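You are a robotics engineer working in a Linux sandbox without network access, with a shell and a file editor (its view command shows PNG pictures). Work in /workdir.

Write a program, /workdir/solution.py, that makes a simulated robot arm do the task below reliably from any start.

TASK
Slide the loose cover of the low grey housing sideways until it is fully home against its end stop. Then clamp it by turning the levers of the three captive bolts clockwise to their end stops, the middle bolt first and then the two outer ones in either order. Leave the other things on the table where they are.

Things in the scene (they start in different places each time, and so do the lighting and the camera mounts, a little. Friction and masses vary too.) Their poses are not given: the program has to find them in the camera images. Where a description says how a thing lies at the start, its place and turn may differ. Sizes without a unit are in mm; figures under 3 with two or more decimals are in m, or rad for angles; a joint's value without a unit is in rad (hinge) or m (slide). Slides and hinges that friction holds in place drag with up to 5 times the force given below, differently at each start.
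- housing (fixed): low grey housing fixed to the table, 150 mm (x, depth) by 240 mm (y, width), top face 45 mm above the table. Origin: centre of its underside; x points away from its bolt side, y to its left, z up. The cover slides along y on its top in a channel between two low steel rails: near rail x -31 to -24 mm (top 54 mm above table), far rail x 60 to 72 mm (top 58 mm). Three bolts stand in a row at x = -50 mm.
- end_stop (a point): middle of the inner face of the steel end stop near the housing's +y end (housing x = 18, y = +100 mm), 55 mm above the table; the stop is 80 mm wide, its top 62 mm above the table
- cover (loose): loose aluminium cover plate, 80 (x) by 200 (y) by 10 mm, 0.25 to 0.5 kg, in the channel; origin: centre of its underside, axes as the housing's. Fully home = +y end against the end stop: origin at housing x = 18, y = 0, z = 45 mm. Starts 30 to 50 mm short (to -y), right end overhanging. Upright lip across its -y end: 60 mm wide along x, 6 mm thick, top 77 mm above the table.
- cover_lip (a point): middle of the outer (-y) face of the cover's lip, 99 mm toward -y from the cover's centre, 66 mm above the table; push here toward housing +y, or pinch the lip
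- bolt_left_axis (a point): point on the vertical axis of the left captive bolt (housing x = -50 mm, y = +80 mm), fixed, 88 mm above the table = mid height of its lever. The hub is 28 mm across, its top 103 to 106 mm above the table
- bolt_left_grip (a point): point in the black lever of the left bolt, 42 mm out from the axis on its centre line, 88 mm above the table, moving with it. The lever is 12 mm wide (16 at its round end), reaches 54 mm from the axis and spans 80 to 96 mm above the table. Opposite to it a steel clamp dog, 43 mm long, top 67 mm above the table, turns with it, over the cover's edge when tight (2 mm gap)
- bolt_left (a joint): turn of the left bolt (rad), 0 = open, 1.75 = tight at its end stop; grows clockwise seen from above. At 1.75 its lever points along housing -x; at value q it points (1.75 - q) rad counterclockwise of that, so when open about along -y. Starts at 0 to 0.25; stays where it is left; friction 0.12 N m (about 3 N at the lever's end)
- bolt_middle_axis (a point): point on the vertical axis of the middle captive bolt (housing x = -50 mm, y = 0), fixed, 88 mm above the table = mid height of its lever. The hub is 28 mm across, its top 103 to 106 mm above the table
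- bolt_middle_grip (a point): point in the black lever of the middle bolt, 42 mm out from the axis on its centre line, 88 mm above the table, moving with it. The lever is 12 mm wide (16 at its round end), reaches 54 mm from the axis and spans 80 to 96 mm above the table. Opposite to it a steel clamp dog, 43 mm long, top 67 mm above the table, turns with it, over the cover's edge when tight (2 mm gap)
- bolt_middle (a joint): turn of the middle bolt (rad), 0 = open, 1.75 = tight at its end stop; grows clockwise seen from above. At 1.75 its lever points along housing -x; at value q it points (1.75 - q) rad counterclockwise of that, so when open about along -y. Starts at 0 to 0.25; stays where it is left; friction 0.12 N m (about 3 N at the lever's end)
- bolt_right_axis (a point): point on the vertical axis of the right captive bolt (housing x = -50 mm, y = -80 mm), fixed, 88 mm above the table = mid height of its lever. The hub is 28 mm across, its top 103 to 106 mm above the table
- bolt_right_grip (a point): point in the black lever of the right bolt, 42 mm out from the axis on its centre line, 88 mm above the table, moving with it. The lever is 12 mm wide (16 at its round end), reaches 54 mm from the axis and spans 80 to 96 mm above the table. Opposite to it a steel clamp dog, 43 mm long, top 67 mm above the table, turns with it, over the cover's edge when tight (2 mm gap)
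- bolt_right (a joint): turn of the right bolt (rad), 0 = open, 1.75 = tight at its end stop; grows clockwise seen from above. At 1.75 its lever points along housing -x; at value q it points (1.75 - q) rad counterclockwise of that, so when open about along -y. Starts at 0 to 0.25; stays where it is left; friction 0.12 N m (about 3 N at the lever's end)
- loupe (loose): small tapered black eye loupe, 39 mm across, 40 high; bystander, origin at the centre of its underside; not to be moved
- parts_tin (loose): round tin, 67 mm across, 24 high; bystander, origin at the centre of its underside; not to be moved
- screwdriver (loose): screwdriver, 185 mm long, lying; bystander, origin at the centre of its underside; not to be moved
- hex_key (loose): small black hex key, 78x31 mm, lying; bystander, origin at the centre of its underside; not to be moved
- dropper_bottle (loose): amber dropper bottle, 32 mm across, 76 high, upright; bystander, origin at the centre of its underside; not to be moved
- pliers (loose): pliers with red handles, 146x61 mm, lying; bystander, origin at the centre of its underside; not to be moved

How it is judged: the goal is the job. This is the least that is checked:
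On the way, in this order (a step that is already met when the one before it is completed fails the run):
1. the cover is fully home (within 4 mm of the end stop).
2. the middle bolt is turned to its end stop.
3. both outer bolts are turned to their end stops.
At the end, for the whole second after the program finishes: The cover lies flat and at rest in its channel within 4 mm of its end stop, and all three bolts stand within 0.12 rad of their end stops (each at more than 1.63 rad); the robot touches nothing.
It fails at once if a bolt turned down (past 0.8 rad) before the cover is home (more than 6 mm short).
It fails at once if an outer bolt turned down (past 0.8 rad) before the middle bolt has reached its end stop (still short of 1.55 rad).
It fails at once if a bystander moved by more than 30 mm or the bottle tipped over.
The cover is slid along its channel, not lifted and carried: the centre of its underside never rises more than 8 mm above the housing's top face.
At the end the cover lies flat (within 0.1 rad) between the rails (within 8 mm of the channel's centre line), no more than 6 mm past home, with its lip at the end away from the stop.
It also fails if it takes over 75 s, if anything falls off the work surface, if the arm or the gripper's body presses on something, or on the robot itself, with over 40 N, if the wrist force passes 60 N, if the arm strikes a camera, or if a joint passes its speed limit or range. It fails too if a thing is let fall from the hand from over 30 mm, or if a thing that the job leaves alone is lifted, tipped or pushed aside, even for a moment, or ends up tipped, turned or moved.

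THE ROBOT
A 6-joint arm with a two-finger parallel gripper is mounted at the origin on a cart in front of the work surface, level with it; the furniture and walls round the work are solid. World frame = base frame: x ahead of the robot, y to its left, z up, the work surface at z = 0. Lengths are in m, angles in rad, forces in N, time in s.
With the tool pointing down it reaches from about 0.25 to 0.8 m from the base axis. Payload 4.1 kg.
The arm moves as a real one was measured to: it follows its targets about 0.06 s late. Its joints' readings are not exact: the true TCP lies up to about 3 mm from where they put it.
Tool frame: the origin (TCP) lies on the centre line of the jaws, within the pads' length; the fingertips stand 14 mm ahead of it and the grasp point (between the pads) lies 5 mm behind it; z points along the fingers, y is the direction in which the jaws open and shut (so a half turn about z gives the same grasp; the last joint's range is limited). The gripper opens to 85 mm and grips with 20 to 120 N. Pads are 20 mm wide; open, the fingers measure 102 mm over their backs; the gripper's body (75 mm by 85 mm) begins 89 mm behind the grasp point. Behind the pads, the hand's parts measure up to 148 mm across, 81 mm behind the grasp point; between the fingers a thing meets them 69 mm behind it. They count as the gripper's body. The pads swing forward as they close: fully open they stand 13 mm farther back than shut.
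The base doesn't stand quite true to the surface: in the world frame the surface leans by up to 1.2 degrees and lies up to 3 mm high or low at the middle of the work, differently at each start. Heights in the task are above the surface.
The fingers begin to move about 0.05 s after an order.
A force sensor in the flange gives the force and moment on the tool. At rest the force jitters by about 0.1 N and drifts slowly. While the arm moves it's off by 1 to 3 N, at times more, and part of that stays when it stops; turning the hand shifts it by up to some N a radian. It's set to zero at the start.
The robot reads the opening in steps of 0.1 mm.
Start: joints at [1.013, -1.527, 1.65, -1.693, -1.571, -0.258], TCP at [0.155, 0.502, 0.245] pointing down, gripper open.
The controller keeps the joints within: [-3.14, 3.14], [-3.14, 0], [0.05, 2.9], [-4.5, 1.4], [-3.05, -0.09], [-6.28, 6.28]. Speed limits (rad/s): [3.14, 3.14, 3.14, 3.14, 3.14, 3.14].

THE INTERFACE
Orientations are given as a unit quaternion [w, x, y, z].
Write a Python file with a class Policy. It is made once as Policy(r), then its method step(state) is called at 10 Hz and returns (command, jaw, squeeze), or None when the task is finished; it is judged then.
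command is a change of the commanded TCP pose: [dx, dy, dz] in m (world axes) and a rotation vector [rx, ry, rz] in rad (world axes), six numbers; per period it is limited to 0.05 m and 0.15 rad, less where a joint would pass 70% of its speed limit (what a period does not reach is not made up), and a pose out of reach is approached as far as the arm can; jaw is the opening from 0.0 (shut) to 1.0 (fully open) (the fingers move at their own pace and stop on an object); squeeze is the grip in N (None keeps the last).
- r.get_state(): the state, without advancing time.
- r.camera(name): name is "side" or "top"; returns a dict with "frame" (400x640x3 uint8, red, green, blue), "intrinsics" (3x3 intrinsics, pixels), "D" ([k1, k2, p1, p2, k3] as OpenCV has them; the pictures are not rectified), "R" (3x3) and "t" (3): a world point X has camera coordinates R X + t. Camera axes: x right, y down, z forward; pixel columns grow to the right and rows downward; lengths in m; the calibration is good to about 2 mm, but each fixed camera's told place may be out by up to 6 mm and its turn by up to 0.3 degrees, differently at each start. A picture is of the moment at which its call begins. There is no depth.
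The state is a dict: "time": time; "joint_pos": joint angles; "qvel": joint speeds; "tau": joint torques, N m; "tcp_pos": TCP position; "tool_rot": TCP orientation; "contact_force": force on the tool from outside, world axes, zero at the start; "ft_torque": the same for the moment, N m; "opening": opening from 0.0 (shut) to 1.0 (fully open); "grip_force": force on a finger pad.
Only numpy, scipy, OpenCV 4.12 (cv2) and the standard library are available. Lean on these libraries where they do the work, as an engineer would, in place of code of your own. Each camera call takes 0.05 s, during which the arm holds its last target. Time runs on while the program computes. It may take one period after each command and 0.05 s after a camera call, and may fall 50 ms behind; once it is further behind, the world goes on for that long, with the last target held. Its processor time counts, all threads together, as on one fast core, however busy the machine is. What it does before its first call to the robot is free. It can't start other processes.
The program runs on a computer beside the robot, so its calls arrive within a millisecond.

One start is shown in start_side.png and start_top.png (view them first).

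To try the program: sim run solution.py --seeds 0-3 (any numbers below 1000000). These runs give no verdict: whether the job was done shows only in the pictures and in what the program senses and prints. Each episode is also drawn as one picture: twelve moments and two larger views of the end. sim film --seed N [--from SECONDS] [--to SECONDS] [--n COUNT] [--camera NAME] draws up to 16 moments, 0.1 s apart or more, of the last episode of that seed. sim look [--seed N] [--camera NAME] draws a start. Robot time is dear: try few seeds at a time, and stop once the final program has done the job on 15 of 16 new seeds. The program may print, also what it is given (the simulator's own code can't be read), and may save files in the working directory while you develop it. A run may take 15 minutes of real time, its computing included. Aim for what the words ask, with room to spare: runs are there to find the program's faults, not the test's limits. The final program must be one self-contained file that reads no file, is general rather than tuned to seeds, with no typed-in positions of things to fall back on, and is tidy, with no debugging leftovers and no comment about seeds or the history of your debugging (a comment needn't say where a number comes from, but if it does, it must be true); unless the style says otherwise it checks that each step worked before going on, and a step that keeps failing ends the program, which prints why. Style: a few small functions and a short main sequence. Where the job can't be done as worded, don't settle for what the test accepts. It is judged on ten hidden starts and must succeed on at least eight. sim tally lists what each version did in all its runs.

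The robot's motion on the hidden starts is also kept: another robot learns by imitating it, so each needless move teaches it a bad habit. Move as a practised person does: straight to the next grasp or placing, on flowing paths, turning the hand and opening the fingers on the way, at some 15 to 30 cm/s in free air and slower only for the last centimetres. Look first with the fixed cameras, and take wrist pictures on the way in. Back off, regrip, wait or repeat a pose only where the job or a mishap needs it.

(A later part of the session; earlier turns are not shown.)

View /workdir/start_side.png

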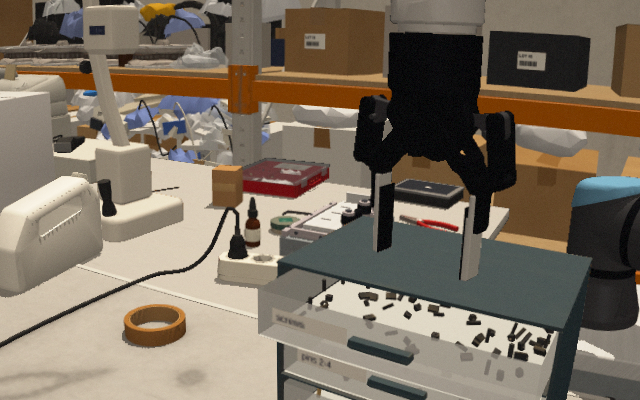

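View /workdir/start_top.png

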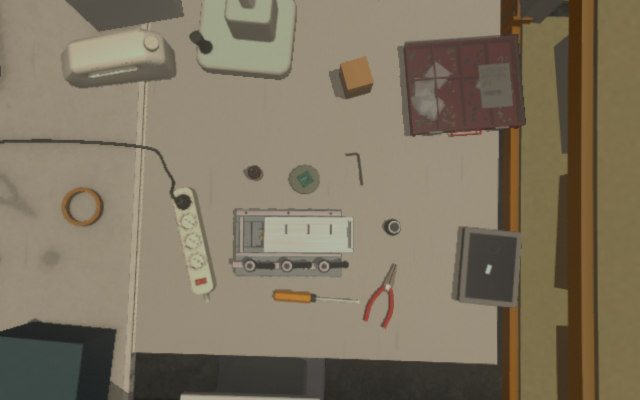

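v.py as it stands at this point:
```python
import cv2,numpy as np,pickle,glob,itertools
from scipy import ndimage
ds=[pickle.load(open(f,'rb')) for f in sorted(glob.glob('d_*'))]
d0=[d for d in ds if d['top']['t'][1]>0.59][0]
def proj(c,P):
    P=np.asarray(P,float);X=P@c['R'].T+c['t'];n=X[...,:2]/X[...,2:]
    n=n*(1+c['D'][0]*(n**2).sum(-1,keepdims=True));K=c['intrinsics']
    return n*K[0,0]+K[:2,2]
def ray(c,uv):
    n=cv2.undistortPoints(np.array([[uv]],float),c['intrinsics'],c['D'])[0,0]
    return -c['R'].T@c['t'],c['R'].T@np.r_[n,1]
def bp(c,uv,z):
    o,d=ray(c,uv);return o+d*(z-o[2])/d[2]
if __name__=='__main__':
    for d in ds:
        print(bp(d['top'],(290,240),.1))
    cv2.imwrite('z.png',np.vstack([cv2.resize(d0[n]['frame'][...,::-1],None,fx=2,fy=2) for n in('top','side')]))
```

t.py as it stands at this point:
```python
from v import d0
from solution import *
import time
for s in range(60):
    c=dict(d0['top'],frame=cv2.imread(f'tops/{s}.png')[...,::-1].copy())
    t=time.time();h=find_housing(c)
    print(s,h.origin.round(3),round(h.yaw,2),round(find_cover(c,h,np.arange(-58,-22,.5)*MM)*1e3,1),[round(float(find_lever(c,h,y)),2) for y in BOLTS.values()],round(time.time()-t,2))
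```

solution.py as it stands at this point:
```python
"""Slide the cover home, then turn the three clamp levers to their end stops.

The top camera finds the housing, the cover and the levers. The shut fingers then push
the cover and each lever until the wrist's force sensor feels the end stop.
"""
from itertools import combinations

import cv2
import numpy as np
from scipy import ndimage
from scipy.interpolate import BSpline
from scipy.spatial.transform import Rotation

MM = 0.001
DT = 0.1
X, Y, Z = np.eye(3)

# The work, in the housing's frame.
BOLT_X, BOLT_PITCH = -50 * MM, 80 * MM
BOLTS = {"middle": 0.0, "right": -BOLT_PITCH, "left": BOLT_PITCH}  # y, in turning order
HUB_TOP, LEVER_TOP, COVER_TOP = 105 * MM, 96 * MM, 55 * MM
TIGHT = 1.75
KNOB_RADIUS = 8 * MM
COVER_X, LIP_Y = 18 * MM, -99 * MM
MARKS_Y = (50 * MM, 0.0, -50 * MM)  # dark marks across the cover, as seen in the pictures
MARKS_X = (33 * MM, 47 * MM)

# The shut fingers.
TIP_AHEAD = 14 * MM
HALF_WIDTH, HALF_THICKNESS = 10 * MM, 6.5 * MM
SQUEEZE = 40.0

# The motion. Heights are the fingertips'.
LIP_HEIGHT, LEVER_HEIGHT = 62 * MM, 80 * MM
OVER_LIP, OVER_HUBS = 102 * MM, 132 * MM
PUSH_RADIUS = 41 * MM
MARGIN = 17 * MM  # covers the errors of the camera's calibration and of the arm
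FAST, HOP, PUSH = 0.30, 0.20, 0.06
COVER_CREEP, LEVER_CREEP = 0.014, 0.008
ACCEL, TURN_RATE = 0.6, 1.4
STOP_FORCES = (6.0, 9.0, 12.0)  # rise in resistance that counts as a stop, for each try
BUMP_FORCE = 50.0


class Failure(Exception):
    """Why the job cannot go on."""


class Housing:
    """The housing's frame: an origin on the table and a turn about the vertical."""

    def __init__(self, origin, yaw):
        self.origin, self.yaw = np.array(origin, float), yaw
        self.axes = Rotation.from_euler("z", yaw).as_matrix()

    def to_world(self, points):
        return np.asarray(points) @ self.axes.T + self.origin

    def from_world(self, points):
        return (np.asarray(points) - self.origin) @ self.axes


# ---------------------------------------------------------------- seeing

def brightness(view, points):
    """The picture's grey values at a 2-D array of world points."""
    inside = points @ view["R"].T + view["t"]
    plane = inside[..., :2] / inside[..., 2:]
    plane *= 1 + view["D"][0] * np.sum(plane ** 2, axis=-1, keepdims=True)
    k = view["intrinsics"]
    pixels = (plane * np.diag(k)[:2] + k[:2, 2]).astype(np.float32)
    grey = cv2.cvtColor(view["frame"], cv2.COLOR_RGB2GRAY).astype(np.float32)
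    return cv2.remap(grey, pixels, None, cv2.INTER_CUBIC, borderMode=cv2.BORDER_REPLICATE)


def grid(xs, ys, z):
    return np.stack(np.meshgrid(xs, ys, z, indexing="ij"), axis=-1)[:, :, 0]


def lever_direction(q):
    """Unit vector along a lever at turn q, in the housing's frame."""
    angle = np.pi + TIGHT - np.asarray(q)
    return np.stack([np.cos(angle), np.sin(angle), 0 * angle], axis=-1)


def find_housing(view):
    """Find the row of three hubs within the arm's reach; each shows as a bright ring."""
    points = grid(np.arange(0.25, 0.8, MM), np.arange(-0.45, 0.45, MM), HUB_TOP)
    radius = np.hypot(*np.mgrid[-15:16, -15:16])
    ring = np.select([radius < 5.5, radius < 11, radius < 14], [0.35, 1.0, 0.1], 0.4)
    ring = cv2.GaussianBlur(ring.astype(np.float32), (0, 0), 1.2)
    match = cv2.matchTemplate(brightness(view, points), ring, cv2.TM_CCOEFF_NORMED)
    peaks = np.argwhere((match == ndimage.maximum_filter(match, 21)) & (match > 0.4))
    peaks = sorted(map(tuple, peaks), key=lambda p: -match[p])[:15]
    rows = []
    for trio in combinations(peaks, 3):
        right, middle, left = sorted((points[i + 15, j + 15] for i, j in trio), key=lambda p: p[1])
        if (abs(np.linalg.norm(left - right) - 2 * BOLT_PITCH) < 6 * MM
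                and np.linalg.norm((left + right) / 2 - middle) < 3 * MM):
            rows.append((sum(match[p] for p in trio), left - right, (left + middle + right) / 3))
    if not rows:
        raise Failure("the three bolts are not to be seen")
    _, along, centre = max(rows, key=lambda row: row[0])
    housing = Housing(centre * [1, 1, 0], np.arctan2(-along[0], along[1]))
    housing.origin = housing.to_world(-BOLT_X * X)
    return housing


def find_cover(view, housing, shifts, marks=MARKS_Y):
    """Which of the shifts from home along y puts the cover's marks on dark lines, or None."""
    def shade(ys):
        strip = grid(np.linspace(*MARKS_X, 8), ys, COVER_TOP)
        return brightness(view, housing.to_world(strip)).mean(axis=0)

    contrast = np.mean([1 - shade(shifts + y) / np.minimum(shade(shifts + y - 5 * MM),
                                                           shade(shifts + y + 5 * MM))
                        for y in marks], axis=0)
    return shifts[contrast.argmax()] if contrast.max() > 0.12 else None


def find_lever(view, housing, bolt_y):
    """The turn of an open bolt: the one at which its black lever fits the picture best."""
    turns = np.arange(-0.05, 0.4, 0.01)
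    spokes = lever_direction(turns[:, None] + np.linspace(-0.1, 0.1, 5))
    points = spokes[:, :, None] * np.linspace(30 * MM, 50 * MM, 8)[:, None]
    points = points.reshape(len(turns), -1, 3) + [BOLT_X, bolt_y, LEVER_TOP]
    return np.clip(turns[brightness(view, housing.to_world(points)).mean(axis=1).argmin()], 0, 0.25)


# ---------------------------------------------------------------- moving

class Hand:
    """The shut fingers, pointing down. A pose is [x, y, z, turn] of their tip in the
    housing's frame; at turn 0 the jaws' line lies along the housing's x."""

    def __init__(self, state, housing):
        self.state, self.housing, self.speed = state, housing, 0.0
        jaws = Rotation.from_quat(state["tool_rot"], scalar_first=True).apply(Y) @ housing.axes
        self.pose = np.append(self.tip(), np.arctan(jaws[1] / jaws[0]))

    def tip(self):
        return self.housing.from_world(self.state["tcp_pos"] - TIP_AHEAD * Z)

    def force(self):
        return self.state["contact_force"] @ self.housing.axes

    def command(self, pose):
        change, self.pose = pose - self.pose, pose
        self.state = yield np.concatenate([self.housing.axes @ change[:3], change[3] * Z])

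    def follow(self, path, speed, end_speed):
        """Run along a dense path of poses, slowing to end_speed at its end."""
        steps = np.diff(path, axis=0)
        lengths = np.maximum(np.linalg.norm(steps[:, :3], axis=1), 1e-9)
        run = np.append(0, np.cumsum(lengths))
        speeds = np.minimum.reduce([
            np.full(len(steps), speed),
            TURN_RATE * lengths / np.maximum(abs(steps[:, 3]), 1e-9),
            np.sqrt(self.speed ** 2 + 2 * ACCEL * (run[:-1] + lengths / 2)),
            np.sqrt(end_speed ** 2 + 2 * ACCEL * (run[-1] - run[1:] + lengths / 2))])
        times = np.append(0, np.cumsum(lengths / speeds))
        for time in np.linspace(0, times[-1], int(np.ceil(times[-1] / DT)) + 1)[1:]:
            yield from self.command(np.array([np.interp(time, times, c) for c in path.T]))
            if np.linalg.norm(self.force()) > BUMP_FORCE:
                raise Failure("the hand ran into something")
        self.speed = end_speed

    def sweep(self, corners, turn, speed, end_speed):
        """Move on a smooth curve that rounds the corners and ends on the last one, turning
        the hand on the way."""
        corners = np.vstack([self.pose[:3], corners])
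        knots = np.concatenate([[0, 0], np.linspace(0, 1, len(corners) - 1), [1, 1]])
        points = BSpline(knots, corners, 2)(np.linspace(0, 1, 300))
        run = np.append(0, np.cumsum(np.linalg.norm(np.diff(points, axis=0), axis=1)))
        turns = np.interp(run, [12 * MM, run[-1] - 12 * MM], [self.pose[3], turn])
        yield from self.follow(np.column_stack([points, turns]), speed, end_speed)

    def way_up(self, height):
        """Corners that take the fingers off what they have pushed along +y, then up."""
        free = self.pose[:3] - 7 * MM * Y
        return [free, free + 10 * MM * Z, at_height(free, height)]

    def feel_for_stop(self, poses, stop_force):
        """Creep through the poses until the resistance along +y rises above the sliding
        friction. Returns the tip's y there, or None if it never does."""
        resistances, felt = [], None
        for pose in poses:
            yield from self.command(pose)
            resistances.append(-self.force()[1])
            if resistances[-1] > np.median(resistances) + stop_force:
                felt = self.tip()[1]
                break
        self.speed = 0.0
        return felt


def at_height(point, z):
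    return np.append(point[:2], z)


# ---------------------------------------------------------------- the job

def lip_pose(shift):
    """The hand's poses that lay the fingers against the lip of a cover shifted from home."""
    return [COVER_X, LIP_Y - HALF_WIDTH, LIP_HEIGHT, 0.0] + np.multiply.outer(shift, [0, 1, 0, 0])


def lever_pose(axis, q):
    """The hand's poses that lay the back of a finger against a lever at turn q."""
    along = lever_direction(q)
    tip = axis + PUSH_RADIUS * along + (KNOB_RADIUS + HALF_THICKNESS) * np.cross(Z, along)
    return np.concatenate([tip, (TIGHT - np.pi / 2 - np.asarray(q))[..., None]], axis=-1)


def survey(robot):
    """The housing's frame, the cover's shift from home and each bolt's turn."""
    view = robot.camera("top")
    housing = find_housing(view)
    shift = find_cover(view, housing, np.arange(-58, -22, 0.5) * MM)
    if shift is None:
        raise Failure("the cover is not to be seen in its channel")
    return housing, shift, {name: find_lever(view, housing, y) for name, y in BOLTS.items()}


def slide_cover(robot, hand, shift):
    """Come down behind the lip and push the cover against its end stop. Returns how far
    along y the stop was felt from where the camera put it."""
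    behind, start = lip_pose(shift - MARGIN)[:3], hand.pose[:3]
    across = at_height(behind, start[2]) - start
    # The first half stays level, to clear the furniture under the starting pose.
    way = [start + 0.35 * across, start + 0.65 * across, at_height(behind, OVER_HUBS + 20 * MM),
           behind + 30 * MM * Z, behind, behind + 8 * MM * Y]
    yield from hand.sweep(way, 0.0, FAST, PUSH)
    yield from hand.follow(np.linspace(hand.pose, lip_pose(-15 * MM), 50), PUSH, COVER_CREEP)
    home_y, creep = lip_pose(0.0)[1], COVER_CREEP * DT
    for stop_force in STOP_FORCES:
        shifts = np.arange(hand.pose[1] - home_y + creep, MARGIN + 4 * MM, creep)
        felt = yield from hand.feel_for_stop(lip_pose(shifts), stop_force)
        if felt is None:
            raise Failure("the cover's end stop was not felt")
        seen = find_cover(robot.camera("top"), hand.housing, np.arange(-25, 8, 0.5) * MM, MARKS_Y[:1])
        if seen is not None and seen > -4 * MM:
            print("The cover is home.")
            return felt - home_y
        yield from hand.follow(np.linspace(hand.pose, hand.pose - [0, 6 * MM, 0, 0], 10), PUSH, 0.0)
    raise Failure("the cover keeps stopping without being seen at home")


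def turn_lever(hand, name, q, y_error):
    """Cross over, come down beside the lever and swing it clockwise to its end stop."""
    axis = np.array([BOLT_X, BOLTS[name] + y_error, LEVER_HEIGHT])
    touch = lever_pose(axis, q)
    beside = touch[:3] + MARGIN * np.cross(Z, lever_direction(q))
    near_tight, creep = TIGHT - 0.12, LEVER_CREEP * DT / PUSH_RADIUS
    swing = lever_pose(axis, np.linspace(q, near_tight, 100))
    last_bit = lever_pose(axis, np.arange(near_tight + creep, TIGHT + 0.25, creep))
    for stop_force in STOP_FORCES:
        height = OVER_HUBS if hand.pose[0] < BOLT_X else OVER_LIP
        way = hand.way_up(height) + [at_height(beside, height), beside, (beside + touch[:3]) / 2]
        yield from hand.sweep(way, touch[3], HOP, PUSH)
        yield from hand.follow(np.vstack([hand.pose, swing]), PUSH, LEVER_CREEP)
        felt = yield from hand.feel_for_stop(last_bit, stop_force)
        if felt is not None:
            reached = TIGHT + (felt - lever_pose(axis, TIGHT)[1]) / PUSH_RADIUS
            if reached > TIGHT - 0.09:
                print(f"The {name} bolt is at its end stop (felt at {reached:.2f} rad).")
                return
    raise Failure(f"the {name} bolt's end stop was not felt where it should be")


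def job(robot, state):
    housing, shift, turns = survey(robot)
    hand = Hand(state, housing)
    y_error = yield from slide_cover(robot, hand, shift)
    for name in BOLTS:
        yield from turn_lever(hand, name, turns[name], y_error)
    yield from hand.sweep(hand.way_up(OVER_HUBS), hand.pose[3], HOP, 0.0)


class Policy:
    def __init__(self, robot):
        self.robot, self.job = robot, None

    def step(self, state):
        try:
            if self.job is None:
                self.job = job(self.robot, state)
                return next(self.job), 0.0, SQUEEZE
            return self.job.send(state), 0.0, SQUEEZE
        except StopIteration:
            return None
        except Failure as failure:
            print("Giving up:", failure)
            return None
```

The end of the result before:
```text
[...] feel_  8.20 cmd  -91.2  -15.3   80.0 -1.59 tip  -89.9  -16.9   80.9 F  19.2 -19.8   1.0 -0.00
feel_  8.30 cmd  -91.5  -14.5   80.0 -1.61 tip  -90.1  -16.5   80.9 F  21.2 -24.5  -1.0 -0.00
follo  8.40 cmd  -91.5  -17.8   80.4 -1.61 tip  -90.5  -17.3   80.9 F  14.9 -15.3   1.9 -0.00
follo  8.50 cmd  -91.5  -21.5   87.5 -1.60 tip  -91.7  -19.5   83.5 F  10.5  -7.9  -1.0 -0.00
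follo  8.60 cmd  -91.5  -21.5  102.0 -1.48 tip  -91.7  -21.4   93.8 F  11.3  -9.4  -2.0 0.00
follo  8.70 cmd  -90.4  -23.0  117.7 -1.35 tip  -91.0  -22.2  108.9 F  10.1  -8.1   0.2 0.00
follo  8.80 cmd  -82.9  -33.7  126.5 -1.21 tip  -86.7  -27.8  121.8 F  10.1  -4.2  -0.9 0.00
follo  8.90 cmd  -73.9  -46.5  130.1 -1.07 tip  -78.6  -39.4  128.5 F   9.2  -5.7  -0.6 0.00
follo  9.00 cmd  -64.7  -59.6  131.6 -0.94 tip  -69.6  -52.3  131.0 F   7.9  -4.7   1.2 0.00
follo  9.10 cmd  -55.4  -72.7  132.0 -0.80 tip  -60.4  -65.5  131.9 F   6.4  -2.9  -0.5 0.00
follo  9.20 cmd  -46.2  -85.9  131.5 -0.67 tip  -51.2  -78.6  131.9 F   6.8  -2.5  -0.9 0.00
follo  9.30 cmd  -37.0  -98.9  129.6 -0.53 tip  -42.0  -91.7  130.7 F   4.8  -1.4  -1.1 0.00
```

```bash
cd /workdir; python3 t.py > before.txt; python3 - <<'E'
s=open('solution.py').read()
a=s.index('def brightness');b=s.index('def grid')
s=s[:a]+'''class View:
    """A camera's picture in grey, enlarged and rid of the lens's distortion."""

    def __init__(self, shot):
        grey = cv2.cvtColor(shot["frame"], cv2.COLOR_RGB2GRAY).astype(np.float32)
        lens, size = np.diag([2, 2, 1]) @ shot["intrinsics"], (2 * grey.shape[1], 2 * grey.shape[0])
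        maps = cv2.initUndistortRectifyMap(shot["intrinsics"], shot["D"], None, lens, size, cv2.CV_32FC1)
        self.grey = cv2.remap(grey, *maps, cv2.INTER_CUBIC)
        self.projection = lens @ np.column_stack([shot["R"], shot["t"]])

    def brightness(self, points):
        """The grey values at a 2-D array of world points."""
        pixels = cv2.perspectiveTransform(points.astype(np.float32), self.projection)
        return cv2.remap(self.grey, pixels, None, cv2.INTER_LINEAR, borderMode=cv2.BORDER_REPLICATE)


'''+s[b:]
s=s.replace('brightness(view, ','view.brightness(').replace('view = robot.camera("top")','view = View(robot.camera("top"))')
s=s.replace('''        seen = find_cover(robot.camera("top"), hand''','''        view = View(robot.camera("top"))
        seen = find_cover(view, hand''')
open('solution.py','w').write(s)
E
sed -i 's/t=time.time();h/t=time.time();c=View(c);h/' t.py; python3 t.py >after.txt; diff before.txt after.txt -y -W 150| head -20; wc -l after.txt
python3 - <<'E'
import pickle,glob
from solution import *
for f in sorted(glob.glob('logs/*'))[2:8]:
    L,V,H=pickle.load(open(f,'rb'));print(find_cover(View(V[1]),find_housing(View(V[0])),np.arange(-25,8,.5)*MM,MARKS_Y[:1]))
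# weakest single-mark contrast over all stills
from v import d0
o=[]
for s in range(60):
    c=View(dict(d0['top'],frame=cv2.imread(f'tops/{s}.png')[...,::-1].copy()));h=find_housing(c)
    sh=find_cover(c,h,np.arange(-58,-22,.5)*MM)+np.arange(-25,8,.5)*MM+.05
    f=lambda y:c.brightness(h.to_world(grid(np.linspace(*MARKS_X,8),y,COVER_TOP))).mean(0)
    o.append((1-f(sh)/np.minimum(f(sh-.005),f(sh+.005))).max())
print(np.sort(o)[:8])
E
cat solution.py
```

```text
0 [ 0.532 -0.161  0.   ] -0.29 -31.5 [0.24, 0.21, 0.13] 0.07		  |	0 [ 0.532 -0.161  0.   ] -0.29 -31.5 [0.24, 0.21, 0.13] 0.04
1 [ 0.594 -0.033  0.   ] 0.29 -40.5 [0.01, 0.19, 0.15] 0.05		  |	1 [ 0.594 -0.033  0.   ] 0.29 -40.5 [0.01, 0.19, 0.15] 0.03
2 [ 0.568 -0.074  0.   ] -0.22 -34.0 [0.14, 0.13, 0.07] 0.05		  |	2 [ 0.568 -0.074  0.   ] -0.22 -34.0 [0.14, 0.12, 0.07] 0.03
3 [ 0.617 -0.079  0.   ] 0.06 -40.0 [0.02, 0.09, 0.17] 0.05		  |	3 [ 0.617 -0.079  0.   ] 0.06 -40.0 [0.02, 0.08, 0.18] 0.03
4 [ 0.615 -0.015  0.   ] -0.22 -41.5 [0.16, 0.25, 0.23] 0.05		  |	4 [ 0.615 -0.015  0.   ] -0.22 -41.5 [0.16, 0.25, 0.23] 0.03
5 [ 0.544 -0.135  0.   ] -0.11 -41.0 [0.25, 0.17, 0.01] 0.06		  |	5 [ 0.544 -0.135  0.   ] -0.11 -41.0 [0.25, 0.17, 0.01] 0.03
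6 [ 0.531 -0.116  0.   ] -0.1 -36.0 [0.02, 0.01, 0.17] 0.06		  |	6 [ 0.531 -0.116  0.   ] -0.1 -36.0 [0.03, 0.01, 0.17] 0.03
7 [ 0.576 -0.082  0.   ] -0.14 -31.0 [0.1, 0.07, 0.19] 0.05		  |	7 [ 0.576 -0.082  0.   ] -0.14 -31.0 [0.11, 0.07, 0.19] 0.03
8 [ 0.504 -0.037  0.   ] 0.2 -40.5 [0.11, 0.05, 0.02] 0.05		  |	8 [ 0.504 -0.037  0.   ] 0.2 -40.5 [0.11, 0.05, 0.02] 0.03
9 [ 0.567 -0.104  0.   ] 0.15 -31.0 [0.13, 0.12, 0.03] 0.05		  |	9 [ 0.567 -0.104  0.   ] 0.15 -31.0 [0.13, 0.12, 0.03] 0.03
10 [ 0.543 -0.139  0.   ] -0.18 -44.5 [0.24, 0.2, 0.09] 0.05		  |	10 [ 0.543 -0.139  0.   ] -0.18 -45.0 [0.23, 0.21, 0.1] 0.03
11 [ 0.554 -0.142  0.   ] -0.29 -31.0 [0.16, 0.1, 0.25] 0.05		  |	11 [ 0.554 -0.142  0.   ] -0.29 -31.0 [0.17, 0.1, 0.25] 0.03
12 [ 0.544 -0.068  0.   ] -0.22 -43.5 [0.22, 0.0, 0.23] 0.04		  |	12 [ 0.544 -0.068  0.   ] -0.22 -43.5 [0.21, 0.0, 0.23] 0.03
13 [ 0.563 -0.155  0.   ] -0.12 -31.0 [0.24, 0.08, 0.22] 0.04		  |	13 [ 0.563 -0.155  0.   ] -0.12 -31.0 [0.24, 0.08, 0.21] 0.03
14 [ 0.529 -0.113  0.   ] 0.24 -38.5 [0.1, 0.19, 0.07] 0.04		  |	14 [ 0.529 -0.113  0.   ] 0.24 -38.5 [0.1, 0.19, 0.07] 0.03
15 [ 0.576 -0.076  0.   ] -0.26 -47.0 [0.25, 0.2, 0.14] 0.05		  |	15 [ 0.576 -0.075  0.   ] -0.26 -47.5 [0.25, 0.2, 0.14] 0.03
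16 [ 0.615 -0.072  0.   ] -0.09 -48.5 [0.21, 0.04, 0.04] 0.04		  |	16 [ 0.615 -0.072  0.   ] -0.09 -48.5 [0.21, 0.04, 0.04] 0.03
17 [ 0.548 -0.109  0.   ] -0.06 -41.5 [0.0, 0.07, 0.18] 0.05		  |	17 [ 0.548 -0.109  0.   ] -0.06 -41.5 [0.0, 0.06, 0.18] 0.03
18 [ 0.531 -0.11   0.   ] -0.24 -38.5 [0.01, 0.08, 0.1] 0.05		  |	18 [ 0.531 -0.11   0.   ] -0.24 -38.5 [0.0, 0.07, 0.09] 0.03
19 [ 0.58  -0.031  0.   ] -0.24 -34.0 [0.22, 0.22, 0.06] 0.05		  |	19 [ 0.58  -0.031  0.   ] -0.24 -34.0 [0.22, 0.22, 0.06] 0.03
60 after.txt
0.001
0.0005
0.0005
0.0
0.002
0.001
[0.15285707 0.15969676 0.1640569  0.16812044 0.16893202 0.17096847
 0.17807859 0.18072551]
"""Slide the cover home, then turn the three clamp levers to their end stops.

The top camera finds the housing, the cover and the levers. The shut fingers then push
the cover and each lever until the wrist's force sensor feels the end stop.
"""
from itertools import combinations

import cv2
import numpy as np
from scipy import ndimage
from scipy.interpolate import BSpline
from scipy.spatial.transform import Rotation

MM = 0.001
DT = 0.1
X, Y, Z = np.eye(3)

# The work, in the housing's frame.
BOLT_X, BOLT_PITCH = -50 * MM, 80 * MM
BOLTS = {"middle": 0.0, "right": -BOLT_PITCH, "left": BOLT_PITCH}  # y, in turning order
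HUB_TOP, LEVER_TOP, COVER_TOP = 105 * MM, 96 * MM, 55 * MM
TIGHT = 1.75
KNOB_RADIUS = 8 * MM
COVER_X, LIP_Y = 18 * MM, -99 * MM
MARKS_Y = (50 * MM, 0.0, -50 * MM)  # dark marks across the cover, as seen in the pictures
MARKS_X = (33 * MM, 47 * MM)

# The shut fingers.
TIP_AHEAD = 14 * MM
HALF_WIDTH, HALF_THICKNESS = 10 * MM, 6.5 * MM
SQUEEZE = 40.0

# The motion. Heights are the fingertips'.
LIP_HEIGHT, LEVER_HEIGHT = 62 * MM, 80 * MM
OVER_LIP, OVER_HUBS = 102 * MM, 132 * MM
PUSH_RADIUS = 41 * MM
MARGIN = 17 * MM  # covers the errors of the camera's calibration and of the arm
FAST, HOP, PUSH = 0.30, 0.20, 0.06
COVER_CREEP, LEVER_CREEP = 0.014, 0.008
ACCEL, TURN_RATE = 0.6, 1.4
STOP_FORCES = (6.0, 9.0, 12.0)  # rise in resistance that counts as a stop, for each try
BUMP_FORCE = 50.0


class Failure(Exception):
    """Why the job cannot go on."""


class Housing:
    """The housing's frame: an origin on the table and a turn about the vertical."""

    def __init__(self, origin, yaw):
        self.origin, self.yaw = np.array(origin, float), yaw
        self.axes = Rotation.from_euler("z", yaw).as_matrix()

    def to_world(self, points):
        return np.asarray(points) @ self.axes.T + self.origin

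    def from_world(self, points):
        return (np.asarray(points) - self.origin) @ self.axes


# ---------------------------------------------------------------- seeing

class View:
    """A camera's picture in grey, enlarged and rid of the lens's distortion."""

    def __init__(self, shot):
        grey = cv2.cvtColor(shot["frame"], cv2.COLOR_RGB2GRAY).astype(np.float32)
        lens, size = np.diag([2, 2, 1]) @ shot["intrinsics"], (2 * grey.shape[1], 2 * grey.shape[0])
        maps = cv2.initUndistortRectifyMap(shot["intrinsics"], shot["D"], None, lens, size, cv2.CV_32FC1)
        self.grey = cv2.remap(grey, *maps, cv2.INTER_CUBIC)
        self.projection = lens @ np.column_stack([shot["R"], shot["t"]])

    def brightness(self, points):
        """The grey values at a 2-D array of world points."""
        pixels = cv2.perspectiveTransform(points.astype(np.float32), self.projection)
        return cv2.remap(self.grey, pixels, None, cv2.INTER_LINEAR, borderMode=cv2.BORDER_REPLICATE)


def grid(xs, ys, z):
    return np.stack(np.meshgrid(xs, ys, z, indexing="ij"), axis=-1)[:, :, 0]


def lever_direction(q):
    """Unit vector along a lever at turn q, in the housing's frame."""
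    angle = np.pi + TIGHT - np.asarray(q)
    return np.stack([np.cos(angle), np.sin(angle), 0 * angle], axis=-1)


def find_housing(view):
    """Find the row of three hubs within the arm's reach; each shows as a bright ring."""
    points = grid(np.arange(0.25, 0.8, MM), np.arange(-0.45, 0.45, MM), HUB_TOP)
    radius = np.hypot(*np.mgrid[-15:16, -15:16])
    ring = np.select([radius < 5.5, radius < 11, radius < 14], [0.35, 1.0, 0.1], 0.4)
    ring = cv2.GaussianBlur(ring.astype(np.float32), (0, 0), 1.2)
    match = cv2.matchTemplate(view.brightness(points), ring, cv2.TM_CCOEFF_NORMED)
    peaks = np.argwhere((match == ndimage.maximum_filter(match, 21)) & (match > 0.4))
    peaks = sorted(map(tuple, peaks), key=lambda p: -match[p])[:15]
    rows = []
    for trio in combinations(peaks, 3):
        right, middle, left = sorted((points[i + 15, j + 15] for i, j in trio), key=lambda p: p[1])
        if (abs(np.linalg.norm(left - right) - 2 * BOLT_PITCH) < 6 * MM
                and np.linalg.norm((left + right) / 2 - middle) < 3 * MM):
            rows.append((sum(match[p] for p in trio), left - right, (left + middle + right) / 3))
    if not rows:
        raise Failure("the three bolts are not to be seen")
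    _, along, centre = max(rows, key=lambda row: row[0])
    housing = Housing(centre * [1, 1, 0], np.arctan2(-along[0], along[1]))
    housing.origin = housing.to_world(-BOLT_X * X)
    return housing


def find_cover(view, housing, shifts, marks=MARKS_Y):
    """Which of the shifts from home along y puts the cover's marks on dark lines, or None."""
    def shade(ys):
        strip = grid(np.linspace(*MARKS_X, 8), ys, COVER_TOP)
        return view.brightness(housing.to_world(strip)).mean(axis=0)

    contrast = np.mean([1 - shade(shifts + y) / np.minimum(shade(shifts + y - 5 * MM),
                                                           shade(shifts + y + 5 * MM))
                        for y in marks], axis=0)
    return shifts[contrast.argmax()] if contrast.max() > 0.12 else None


def find_lever(view, housing, bolt_y):
    """The turn of an open bolt: the one at which its black lever fits the picture best."""
    turns = np.arange(-0.05, 0.4, 0.01)
    spokes = lever_direction(turns[:, None] + np.linspace(-0.1, 0.1, 5))
    points = spokes[:, :, None] * np.linspace(30 * MM, 50 * MM, 8)[:, None]
    points = points.reshape(len(turns), -1, 3) + [BOLT_X, bolt_y, LEVER_TOP]
    return np.clip(turns[view.brightness(housing.to_world(points)).mean(axis=1).argmin()], 0, 0.25)


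# ---------------------------------------------------------------- moving

class Hand:
    """The shut fingers, pointing down. A pose is [x, y, z, turn] of their tip in the
    housing's frame; at turn 0 the jaws' line lies along the housing's x."""

    def __init__(self, state, housing):
        self.state, self.housing, self.speed = state, housing, 0.0
        jaws = Rotation.from_quat(state["tool_rot"], scalar_first=True).apply(Y) @ housing.axes
        self.pose = np.append(self.tip(), np.arctan(jaws[1] / jaws[0]))

    def tip(self):
        return self.housing.from_world(self.state["tcp_pos"] - TIP_AHEAD * Z)

    def force(self):
        return self.state["contact_force"] @ self.housing.axes

    def command(self, pose):
        change, self.pose = pose - self.pose, pose
        self.state = yield np.concatenate([self.housing.axes @ change[:3], change[3] * Z])

    def follow(self, path, speed, end_speed):
        """Run along a dense path of poses, slowing to end_speed at its end."""
        steps = np.diff(path, axis=0)
        lengths = np.maximum(np.linalg.norm(steps[:, :3], axis=1), 1e-9)
        run = np.append(0, np.cumsum(lengths))
        speeds = np.minimum.reduce([
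            np.full(len(steps), speed),
            TURN_RATE * lengths / np.maximum(abs(steps[:, 3]), 1e-9),
            np.sqrt(self.speed ** 2 + 2 * ACCEL * (run[:-1] + lengths / 2)),
            np.sqrt(end_speed ** 2 + 2 * ACCEL * (run[-1] - run[1:] + lengths / 2))])
        times = np.append(0, np.cumsum(lengths / speeds))
        for time in np.linspace(0, times[-1], int(np.ceil(times[-1] / DT)) + 1)[1:]:
            yield from self.command(np.array([np.interp(time, times, c) for c in path.T]))
            if np.linalg.norm(self.force()) > BUMP_FORCE:
                raise Failure("the hand ran into something")
        self.speed = end_speed

    def sweep(self, corners, turn, speed, end_speed):
        """Move on a smooth curve that rounds the corners and ends on the last one, turning
        the hand on the way."""
        corners = np.vstack([self.pose[:3], corners])
        knots = np.concatenate([[0, 0], np.linspace(0, 1, len(corners) - 1), [1, 1]])
        points = BSpline(knots, corners, 2)(np.linspace(0, 1, 300))
        run = np.append(0, np.cumsum(np.linalg.norm(np.diff(points, axis=0), axis=1)))
        turns = np.interp(run, [12 * MM, run[-1] - 12 * MM], [self.pose[3], turn])
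        yield from self.follow(np.column_stack([points, turns]), speed, end_speed)

    def way_up(self, height):
        """Corners that take the fingers off what they have pushed along +y, then up."""
        free = self.pose[:3] - 7 * MM * Y
        return [free, free + 10 * MM * Z, at_height(free, height)]

    def feel_for_stop(self, poses, stop_force):
        """Creep through the poses until the resistance along +y rises above the sliding
        friction. Returns the tip's y there, or None if it never does."""
        resistances, felt = [], None
        for pose in poses:
            yield from self.command(pose)
            resistances.append(-self.force()[1])
            if resistances[-1] > np.median(resistances) + stop_force:
                felt = self.tip()[1]
                break
        self.speed = 0.0
        return felt


def at_height(point, z):
    return np.append(point[:2], z)


# ---------------------------------------------------------------- the job

def lip_pose(shift):
    """The hand's poses that lay the fingers against the lip of a cover shifted from home."""
    return [COVER_X, LIP_Y - HALF_WIDTH, LIP_HEIGHT, 0.0] + np.multiply.outer(shift, [0, 1, 0, 0])


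def lever_pose(axis, q):
    """The hand's poses that lay the back of a finger against a lever at turn q."""
    along = lever_direction(q)
    tip = axis + PUSH_RADIUS * along + (KNOB_RADIUS + HALF_THICKNESS) * np.cross(Z, along)
    return np.concatenate([tip, (TIGHT - np.pi / 2 - np.asarray(q))[..., None]], axis=-1)


def survey(robot):
    """The housing's frame, the cover's shift from home and each bolt's turn."""
    view = View(robot.camera("top"))
    housing = find_housing(view)
    shift = find_cover(view, housing, np.arange(-58, -22, 0.5) * MM)
    if shift is None:
        raise Failure("the cover is not to be seen in its channel")
    return housing, shift, {name: find_lever(view, housing, y) for name, y in BOLTS.items()}


def slide_cover(robot, hand, shift):
    """Come down behind the lip and push the cover against its end stop. Returns how far
    along y the stop was felt from where the camera put it."""
    behind, start = lip_pose(shift - MARGIN)[:3], hand.pose[:3]
    across = at_height(behind, start[2]) - start
    # The first half stays level, to clear the furniture under the starting pose.
    way = [start + 0.35 * across, start + 0.65 * across, at_height(behind, OVER_HUBS + 20 * MM),
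           behind + 30 * MM * Z, behind, behind + 8 * MM * Y]
    yield from hand.sweep(way, 0.0, FAST, PUSH)
    yield from hand.follow(np.linspace(hand.pose, lip_pose(-15 * MM), 50), PUSH, COVER_CREEP)
    home_y, creep = lip_pose(0.0)[1], COVER_CREEP * DT
    for stop_force in STOP_FORCES:
        shifts = np.arange(hand.pose[1] - home_y + creep, MARGIN + 4 * MM, creep)
        felt = yield from hand.feel_for_stop(lip_pose(shifts), stop_force)
        if felt is None:
            raise Failure("the cover's end stop was not felt")
        view = View(robot.camera("top"))
        seen = find_cover(view, hand.housing, np.arange(-25, 8, 0.5) * MM, MARKS_Y[:1])
        if seen is not None and seen > -4 * MM:
            print("The cover is home.")
            return felt - home_y
        yield from hand.follow(np.linspace(hand.pose, hand.pose - [0, 6 * MM, 0, 0], 10), PUSH, 0.0)
    raise Failure("the cover keeps stopping without being seen at home")


def turn_lever(hand, name, q, y_error):
    """Cross over, come down beside the lever and swing it clockwise to its end stop."""
    axis = np.array([BOLT_X, BOLTS[name] + y_error, LEVER_HEIGHT])
    touch = lever_pose(axis, q)
    beside = touch[:3] + MARGIN * np.cross(Z, lever_direction(q))
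    near_tight, creep = TIGHT - 0.12, LEVER_CREEP * DT / PUSH_RADIUS
    swing = lever_pose(axis, np.linspace(q, near_tight, 100))
    last_bit = lever_pose(axis, np.arange(near_tight + creep, TIGHT + 0.25, creep))
    for stop_force in STOP_FORCES:
        height = OVER_HUBS if hand.pose[0] < BOLT_X else OVER_LIP
        way = hand.way_up(height) + [at_height(beside, height), beside, (beside + touch[:3]) / 2]
        yield from hand.sweep(way, touch[3], HOP, PUSH)
        yield from hand.follow(np.vstack([hand.pose, swing]), PUSH, LEVER_CREEP)
        felt = yield from hand.feel_for_stop(last_bit, stop_force)
        if felt is not None:
            reached = TIGHT + (felt - lever_pose(axis, TIGHT)[1]) / PUSH_RADIUS
            if reached > TIGHT - 0.09:
                print(f"The {name} bolt is at its end stop (felt at {reached:.2f} rad).")
                return
    raise Failure(f"the {name} bolt's end stop was not felt where it should be")


def job(robot, state):
    housing, shift, turns = survey(robot)
    hand = Hand(state, housing)
    y_error = yield from slide_cover(robot, hand, shift)
    for name in BOLTS:
        yield from turn_lever(hand, name, turns[name], y_error)
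    yield from hand.sweep(hand.way_up(OVER_HUBS), hand.pose[3], HOP, 0.0)


class Policy:
    def __init__(self, robot):
        self.robot, self.job = robot, None

    def step(self, state):
        try:
            if self.job is None:
                self.job = job(self.robot, state)
                return next(self.job), 0.0, SQUEEZE
            return self.job.send(state), 0.0, SQUEEZE
        except StopIteration:
            return None
        except Failure as failure:
            print("Giving up:", failure)
            return None
```

```bash
cd /workdir; sed -i 's/contrast.max() > 0.12/contrast.max() > 0.08/' solution.py; sim run solution.py --seeds 1000-1007 | grep -v drawn
cat > ends.py <<'E'
import cv2,glob,sys,numpy as np
t=[]
for s in range(int(sys.argv[1]),int(sys.argv[1])+8):
    i=cv2.imread(glob.glob(f'pics/film_*_{s}.png')[0])[675:,:600][120:380,150:470]
    t.append(cv2.putText(cv2.resize(i,None,fx=1.55,fy=1.55,interpolation=cv2.INTER_CUBIC),str(s),(5,20),0,.7,(0,255,255),2))
cv2.imwrite('m.png',np.vstack([np.hstack(t[:4]),np.hstack(t[4:])]))
E
python3 ends.py 1000
```

View /workdir/m.png

```text
seed 1000: ran (17.65 s, 0.05 s of it while the program computed)
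  peaks (forces smoothed over 0.04 s; joint_speed as a share of its limit): {'wrist_N': 20.71, 'joint_speed': 0.51}
  printed:
    The cover is home.
    The middle bolt is at its end stop (felt at 1.75 rad).
    The right bolt is at its end stop (felt at 1.74 rad).
    The left bolt is at its end stop (felt at 1.75 rad).
seed 1001: ran (18.8 s)
  peaks (forces smoothed over 0.04 s; joint_speed as a share of its limit): {'wrist_N': 21.36, 'joint_speed': 0.44}
  printed:
    The cover is home.
    The middle bolt is at its end stop (felt at 1.74 rad).
    The right bolt is at its end stop (felt at 1.73 rad).
    The left bolt is at its end stop (felt at 1.74 rad).
seed 1002: ran (18.7 s)
  peaks (forces smoothed over 0.04 s; joint_speed as a share of its limit): {'wrist_N': 29.28, 'joint_speed': 0.47}
  printed:
    The cover is home.
    The middle bolt is at its end stop (felt at 1.76 rad).
    The right bolt is at its end stop (felt at 1.77 rad).
    The left bolt is at its end stop (felt at 1.77 rad).
seed 1003: ran (17.6 s)
  peaks (forces smoothed over 0.04 s; joint_speed as a share of its limit): {'wrist_N': 21.38, 'joint_speed': 0.45}
  printed:
    The cover is home.
    The middle bolt is at its end stop (felt at 1.75 rad).
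    The right bolt is at its end stop (felt at 1.74 rad).
    The left bolt is at its end stop (felt at 1.74 rad).
seed 1004: ran (18.3 s)
  peaks (forces smoothed over 0.04 s; joint_speed as a share of its limit): {'wrist_N': 19.91, 'joint_speed': 0.48}
  printed:
    The cover is home.
    The middle bolt is at its end stop (felt at 1.73 rad).
    The right bolt is at its end stop (felt at 1.72 rad).
    The left bolt is at its end stop (felt at 1.73 rad).
seed 1005: ran (17.9 s)
  peaks (forces smoothed over 0.04 s; joint_speed as a share of its limit): {'wrist_N': 21.19, 'joint_speed': 0.45}
  printed:
    The cover is home.
    The middle bolt is at its end stop (felt at 1.73 rad).
    The right bolt is at its end stop (felt at 1.73 rad).
    The left bolt is at its end stop (felt at 1.73 rad).
seed 1006: ran (18.1 s)
  peaks (forces smoothed over 0.04 s; joint_speed as a share of its limit): {'wrist_N': 23.5, 'joint_speed': 0.47}
  printed:
    The cover is home.
    The middle bolt is at its end stop (felt at 1.73 rad).
    The right bolt is at its end stop (felt at 1.73 rad).
    The left bolt is at its end stop (felt at 1.75 rad).
seed 1007: ran (18.3 s)
  peaks (forces smoothed over 0.04 s; joint_speed as a share of its limit): {'wrist_N': 25.4, 'joint_speed': 0.48}
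  printed:
    The cover is home.
    The middle bolt is at its end stop (felt at 1.75 rad).
    The right bolt is at its end stop (felt at 1.74 rad).
    The left bolt is at its end stop (felt at 1.75 rad).
8 run
```

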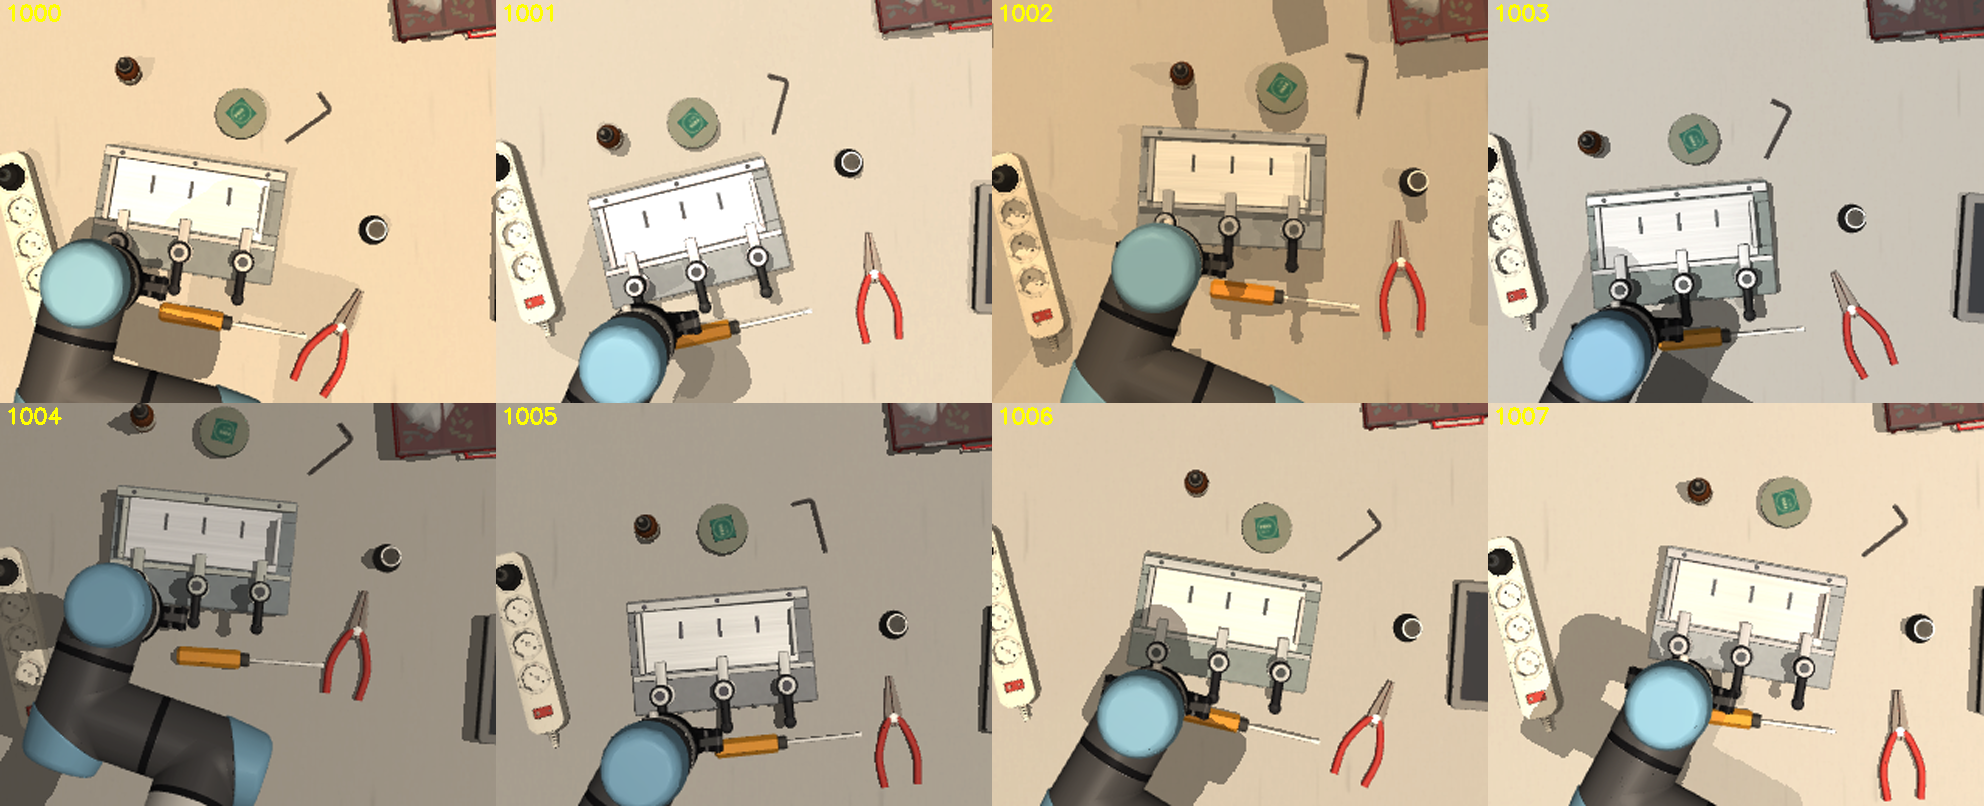

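```bash
cd /workdir; sim run solution.py --seeds 1008-1015 | grep -v drawn; python3 ends.py 1008; sim tally
```

View /workdir/m.png

```text
seed 1008: ran (18.7 s)
  peaks (forces smoothed over 0.04 s; joint_speed as a share of its limit): {'wrist_N': 21.27, 'joint_speed': 0.44}
  printed:
    The cover is home.
    The middle bolt is at its end stop (felt at 1.74 rad).
    The right bolt is at its end stop (felt at 1.74 rad).
    The left bolt is at its end stop (felt at 1.74 rad).
seed 1009: ran (18.2 s)
  peaks (forces smoothed over 0.04 s; joint_speed as a share of its limit): {'wrist_N': 15.7, 'joint_speed': 0.47}
  printed:
    The cover is home.
    The middle bolt is at its end stop (felt at 1.73 rad).
    The right bolt is at its end stop (felt at 1.72 rad).
    The left bolt is at its end stop (felt at 1.73 rad).
seed 1010: ran (17.7 s)
  peaks (forces smoothed over 0.04 s; joint_speed as a share of its limit): {'wrist_N': 18.96, 'joint_speed': 0.45}
  printed:
    The cover is home.
    The middle bolt is at its end stop (felt at 1.74 rad).
    The right bolt is at its end stop (felt at 1.73 rad).
    The left bolt is at its end stop (felt at 1.73 rad).
seed 1011: ran (17.9 s)
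  peaks (forces smoothed over 0.04 s; joint_speed as a share of its limit): {'wrist_N': 18.53, 'joint_speed': 0.49}
  printed:
    The cover is home.
    The middle bolt is at its end stop (felt at 1.75 rad).
    The right bolt is at its end stop (felt at 1.74 rad).
    The left bolt is at its end stop (felt at 1.75 rad).
seed 1012: ran (18.2 s)
  peaks (forces smoothed over 0.04 s; joint_speed as a share of its limit): {'wrist_N': 29.23, 'joint_speed': 0.45}
  printed:
    The cover is home.
    The middle bolt is at its end stop (felt at 1.76 rad).
    The right bolt is at its end stop (felt at 1.75 rad).
    The left bolt is at its end stop (felt at 1.76 rad).
seed 1013: ran (17.6 s)
  peaks (forces smoothed over 0.04 s; joint_speed as a share of its limit): {'wrist_N': 18.96, 'joint_speed': 0.48}
  printed:
    The cover is home.
    The middle bolt is at its end stop (felt at 1.72 rad).
    The right bolt is at its end stop (felt at 1.72 rad).
    The left bolt is at its end stop (felt at 1.73 rad).
seed 1014: ran (17.8 s)
  peaks (forces smoothed over 0.04 s; joint_speed as a share of its limit): {'wrist_N': 25.86, 'joint_speed': 0.45}
  printed:
    The cover is home.
    The middle bolt is at its end stop (felt at 1.76 rad).
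    The right bolt is at its end stop (felt at 1.75 rad).
    The left bolt is at its end stop (felt at 1.76 rad).
seed 1015: ran (17.5 s)
  peaks (forces smoothed over 0.04 s; joint_speed as a share of its limit): {'wrist_N': 18.14, 'joint_speed': 0.48}
  printed:
    The cover is home.
    The middle bolt is at its end stop (felt at 1.73 rad).
    The right bolt is at its end stop (felt at 1.73 rad).
    The left bolt is at its end stop (felt at 1.74 rad).
8 run
version 1, probe.py: 2 runs, on seeds 0-1; peak wrist force 0 N, highest fall 0 mm, largest shift of a thing to be left alone 0 mm
version 2, dev.py: 2 runs, on seeds 0-1; peak wrist force 20 N, highest fall 0 mm, largest shift of a thing to be left alone 0 mm
version 3, dev.py: 2 runs, on seeds 0-1; peak wrist force 28 N, highest fall 0 mm, largest shift of a thing to be left alone 0 mm
version 4, dev.py: 4 runs, on seeds 36-39; peak wrist force 36 N, highest fall 0 mm, largest shift of a thing to be left alone 0 mm
version 5, dev.py: 1 runs, on seeds 0; peak wrist force 28 N, highest fall 0 mm, largest shift of a thing to be left alone 0 mm
version 6, dev.py: 1 runs, on seeds 0; peak wrist force 20 N, highest fall 0 mm, largest shift of a thing to be left alone 0 mm
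version 7, solution.py as it stands: 16 runs, on seeds 1000-1015; peak wrist force 29 N, highest fall 0 mm, largest shift of a thing to be left alone 0 mm
```

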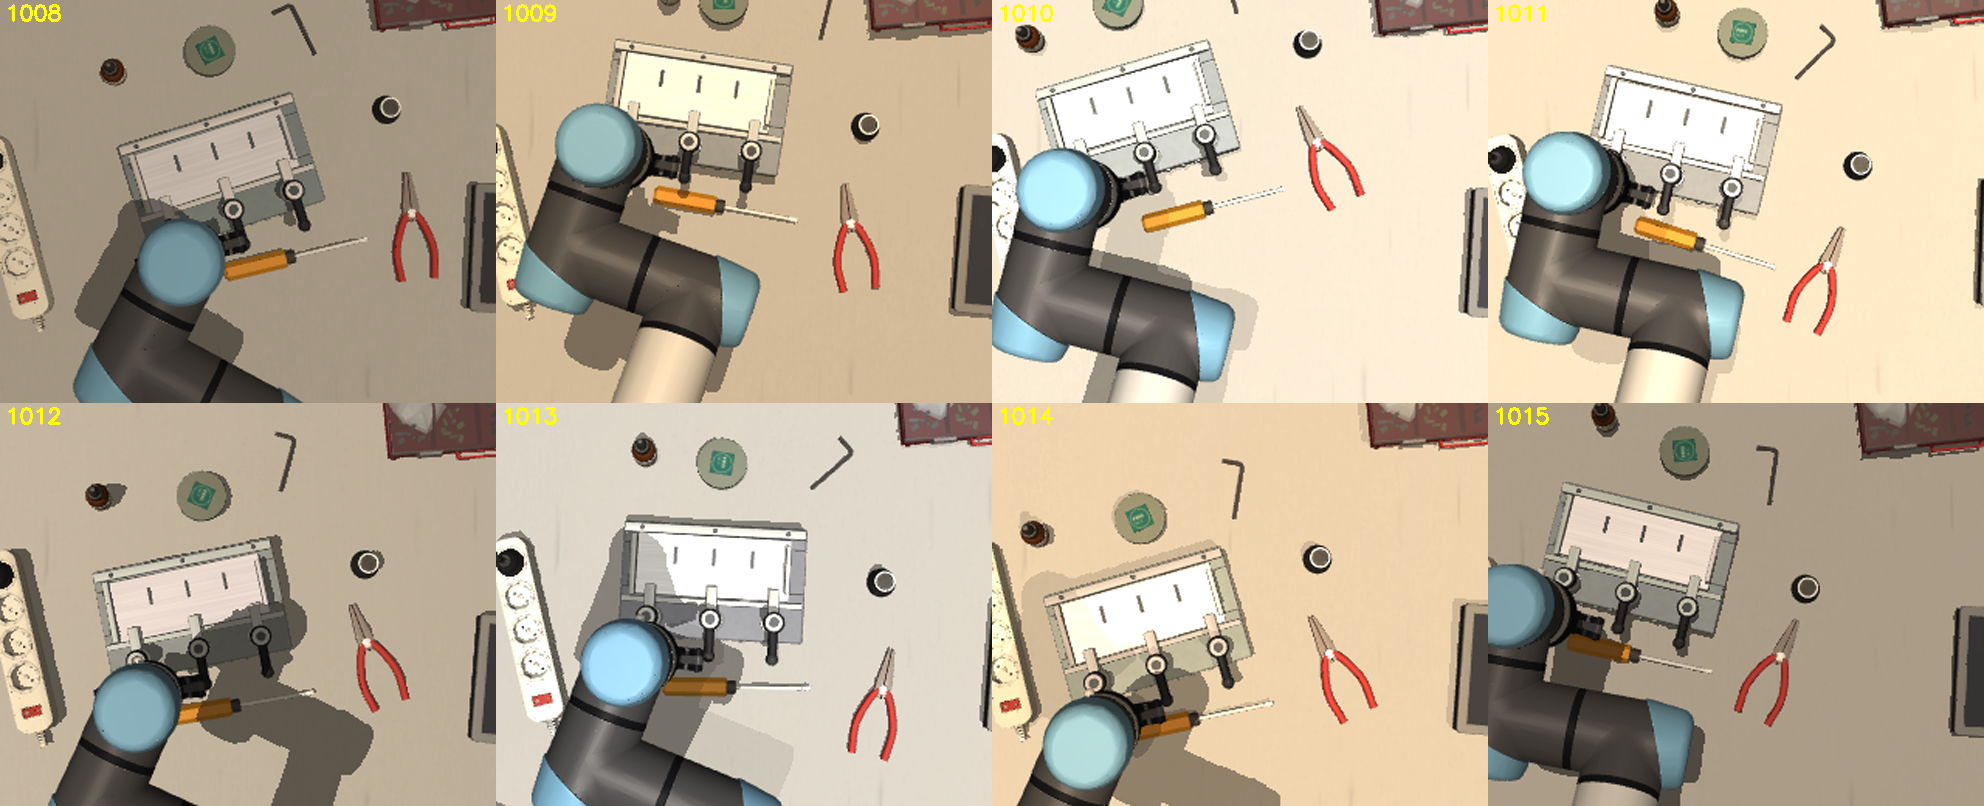

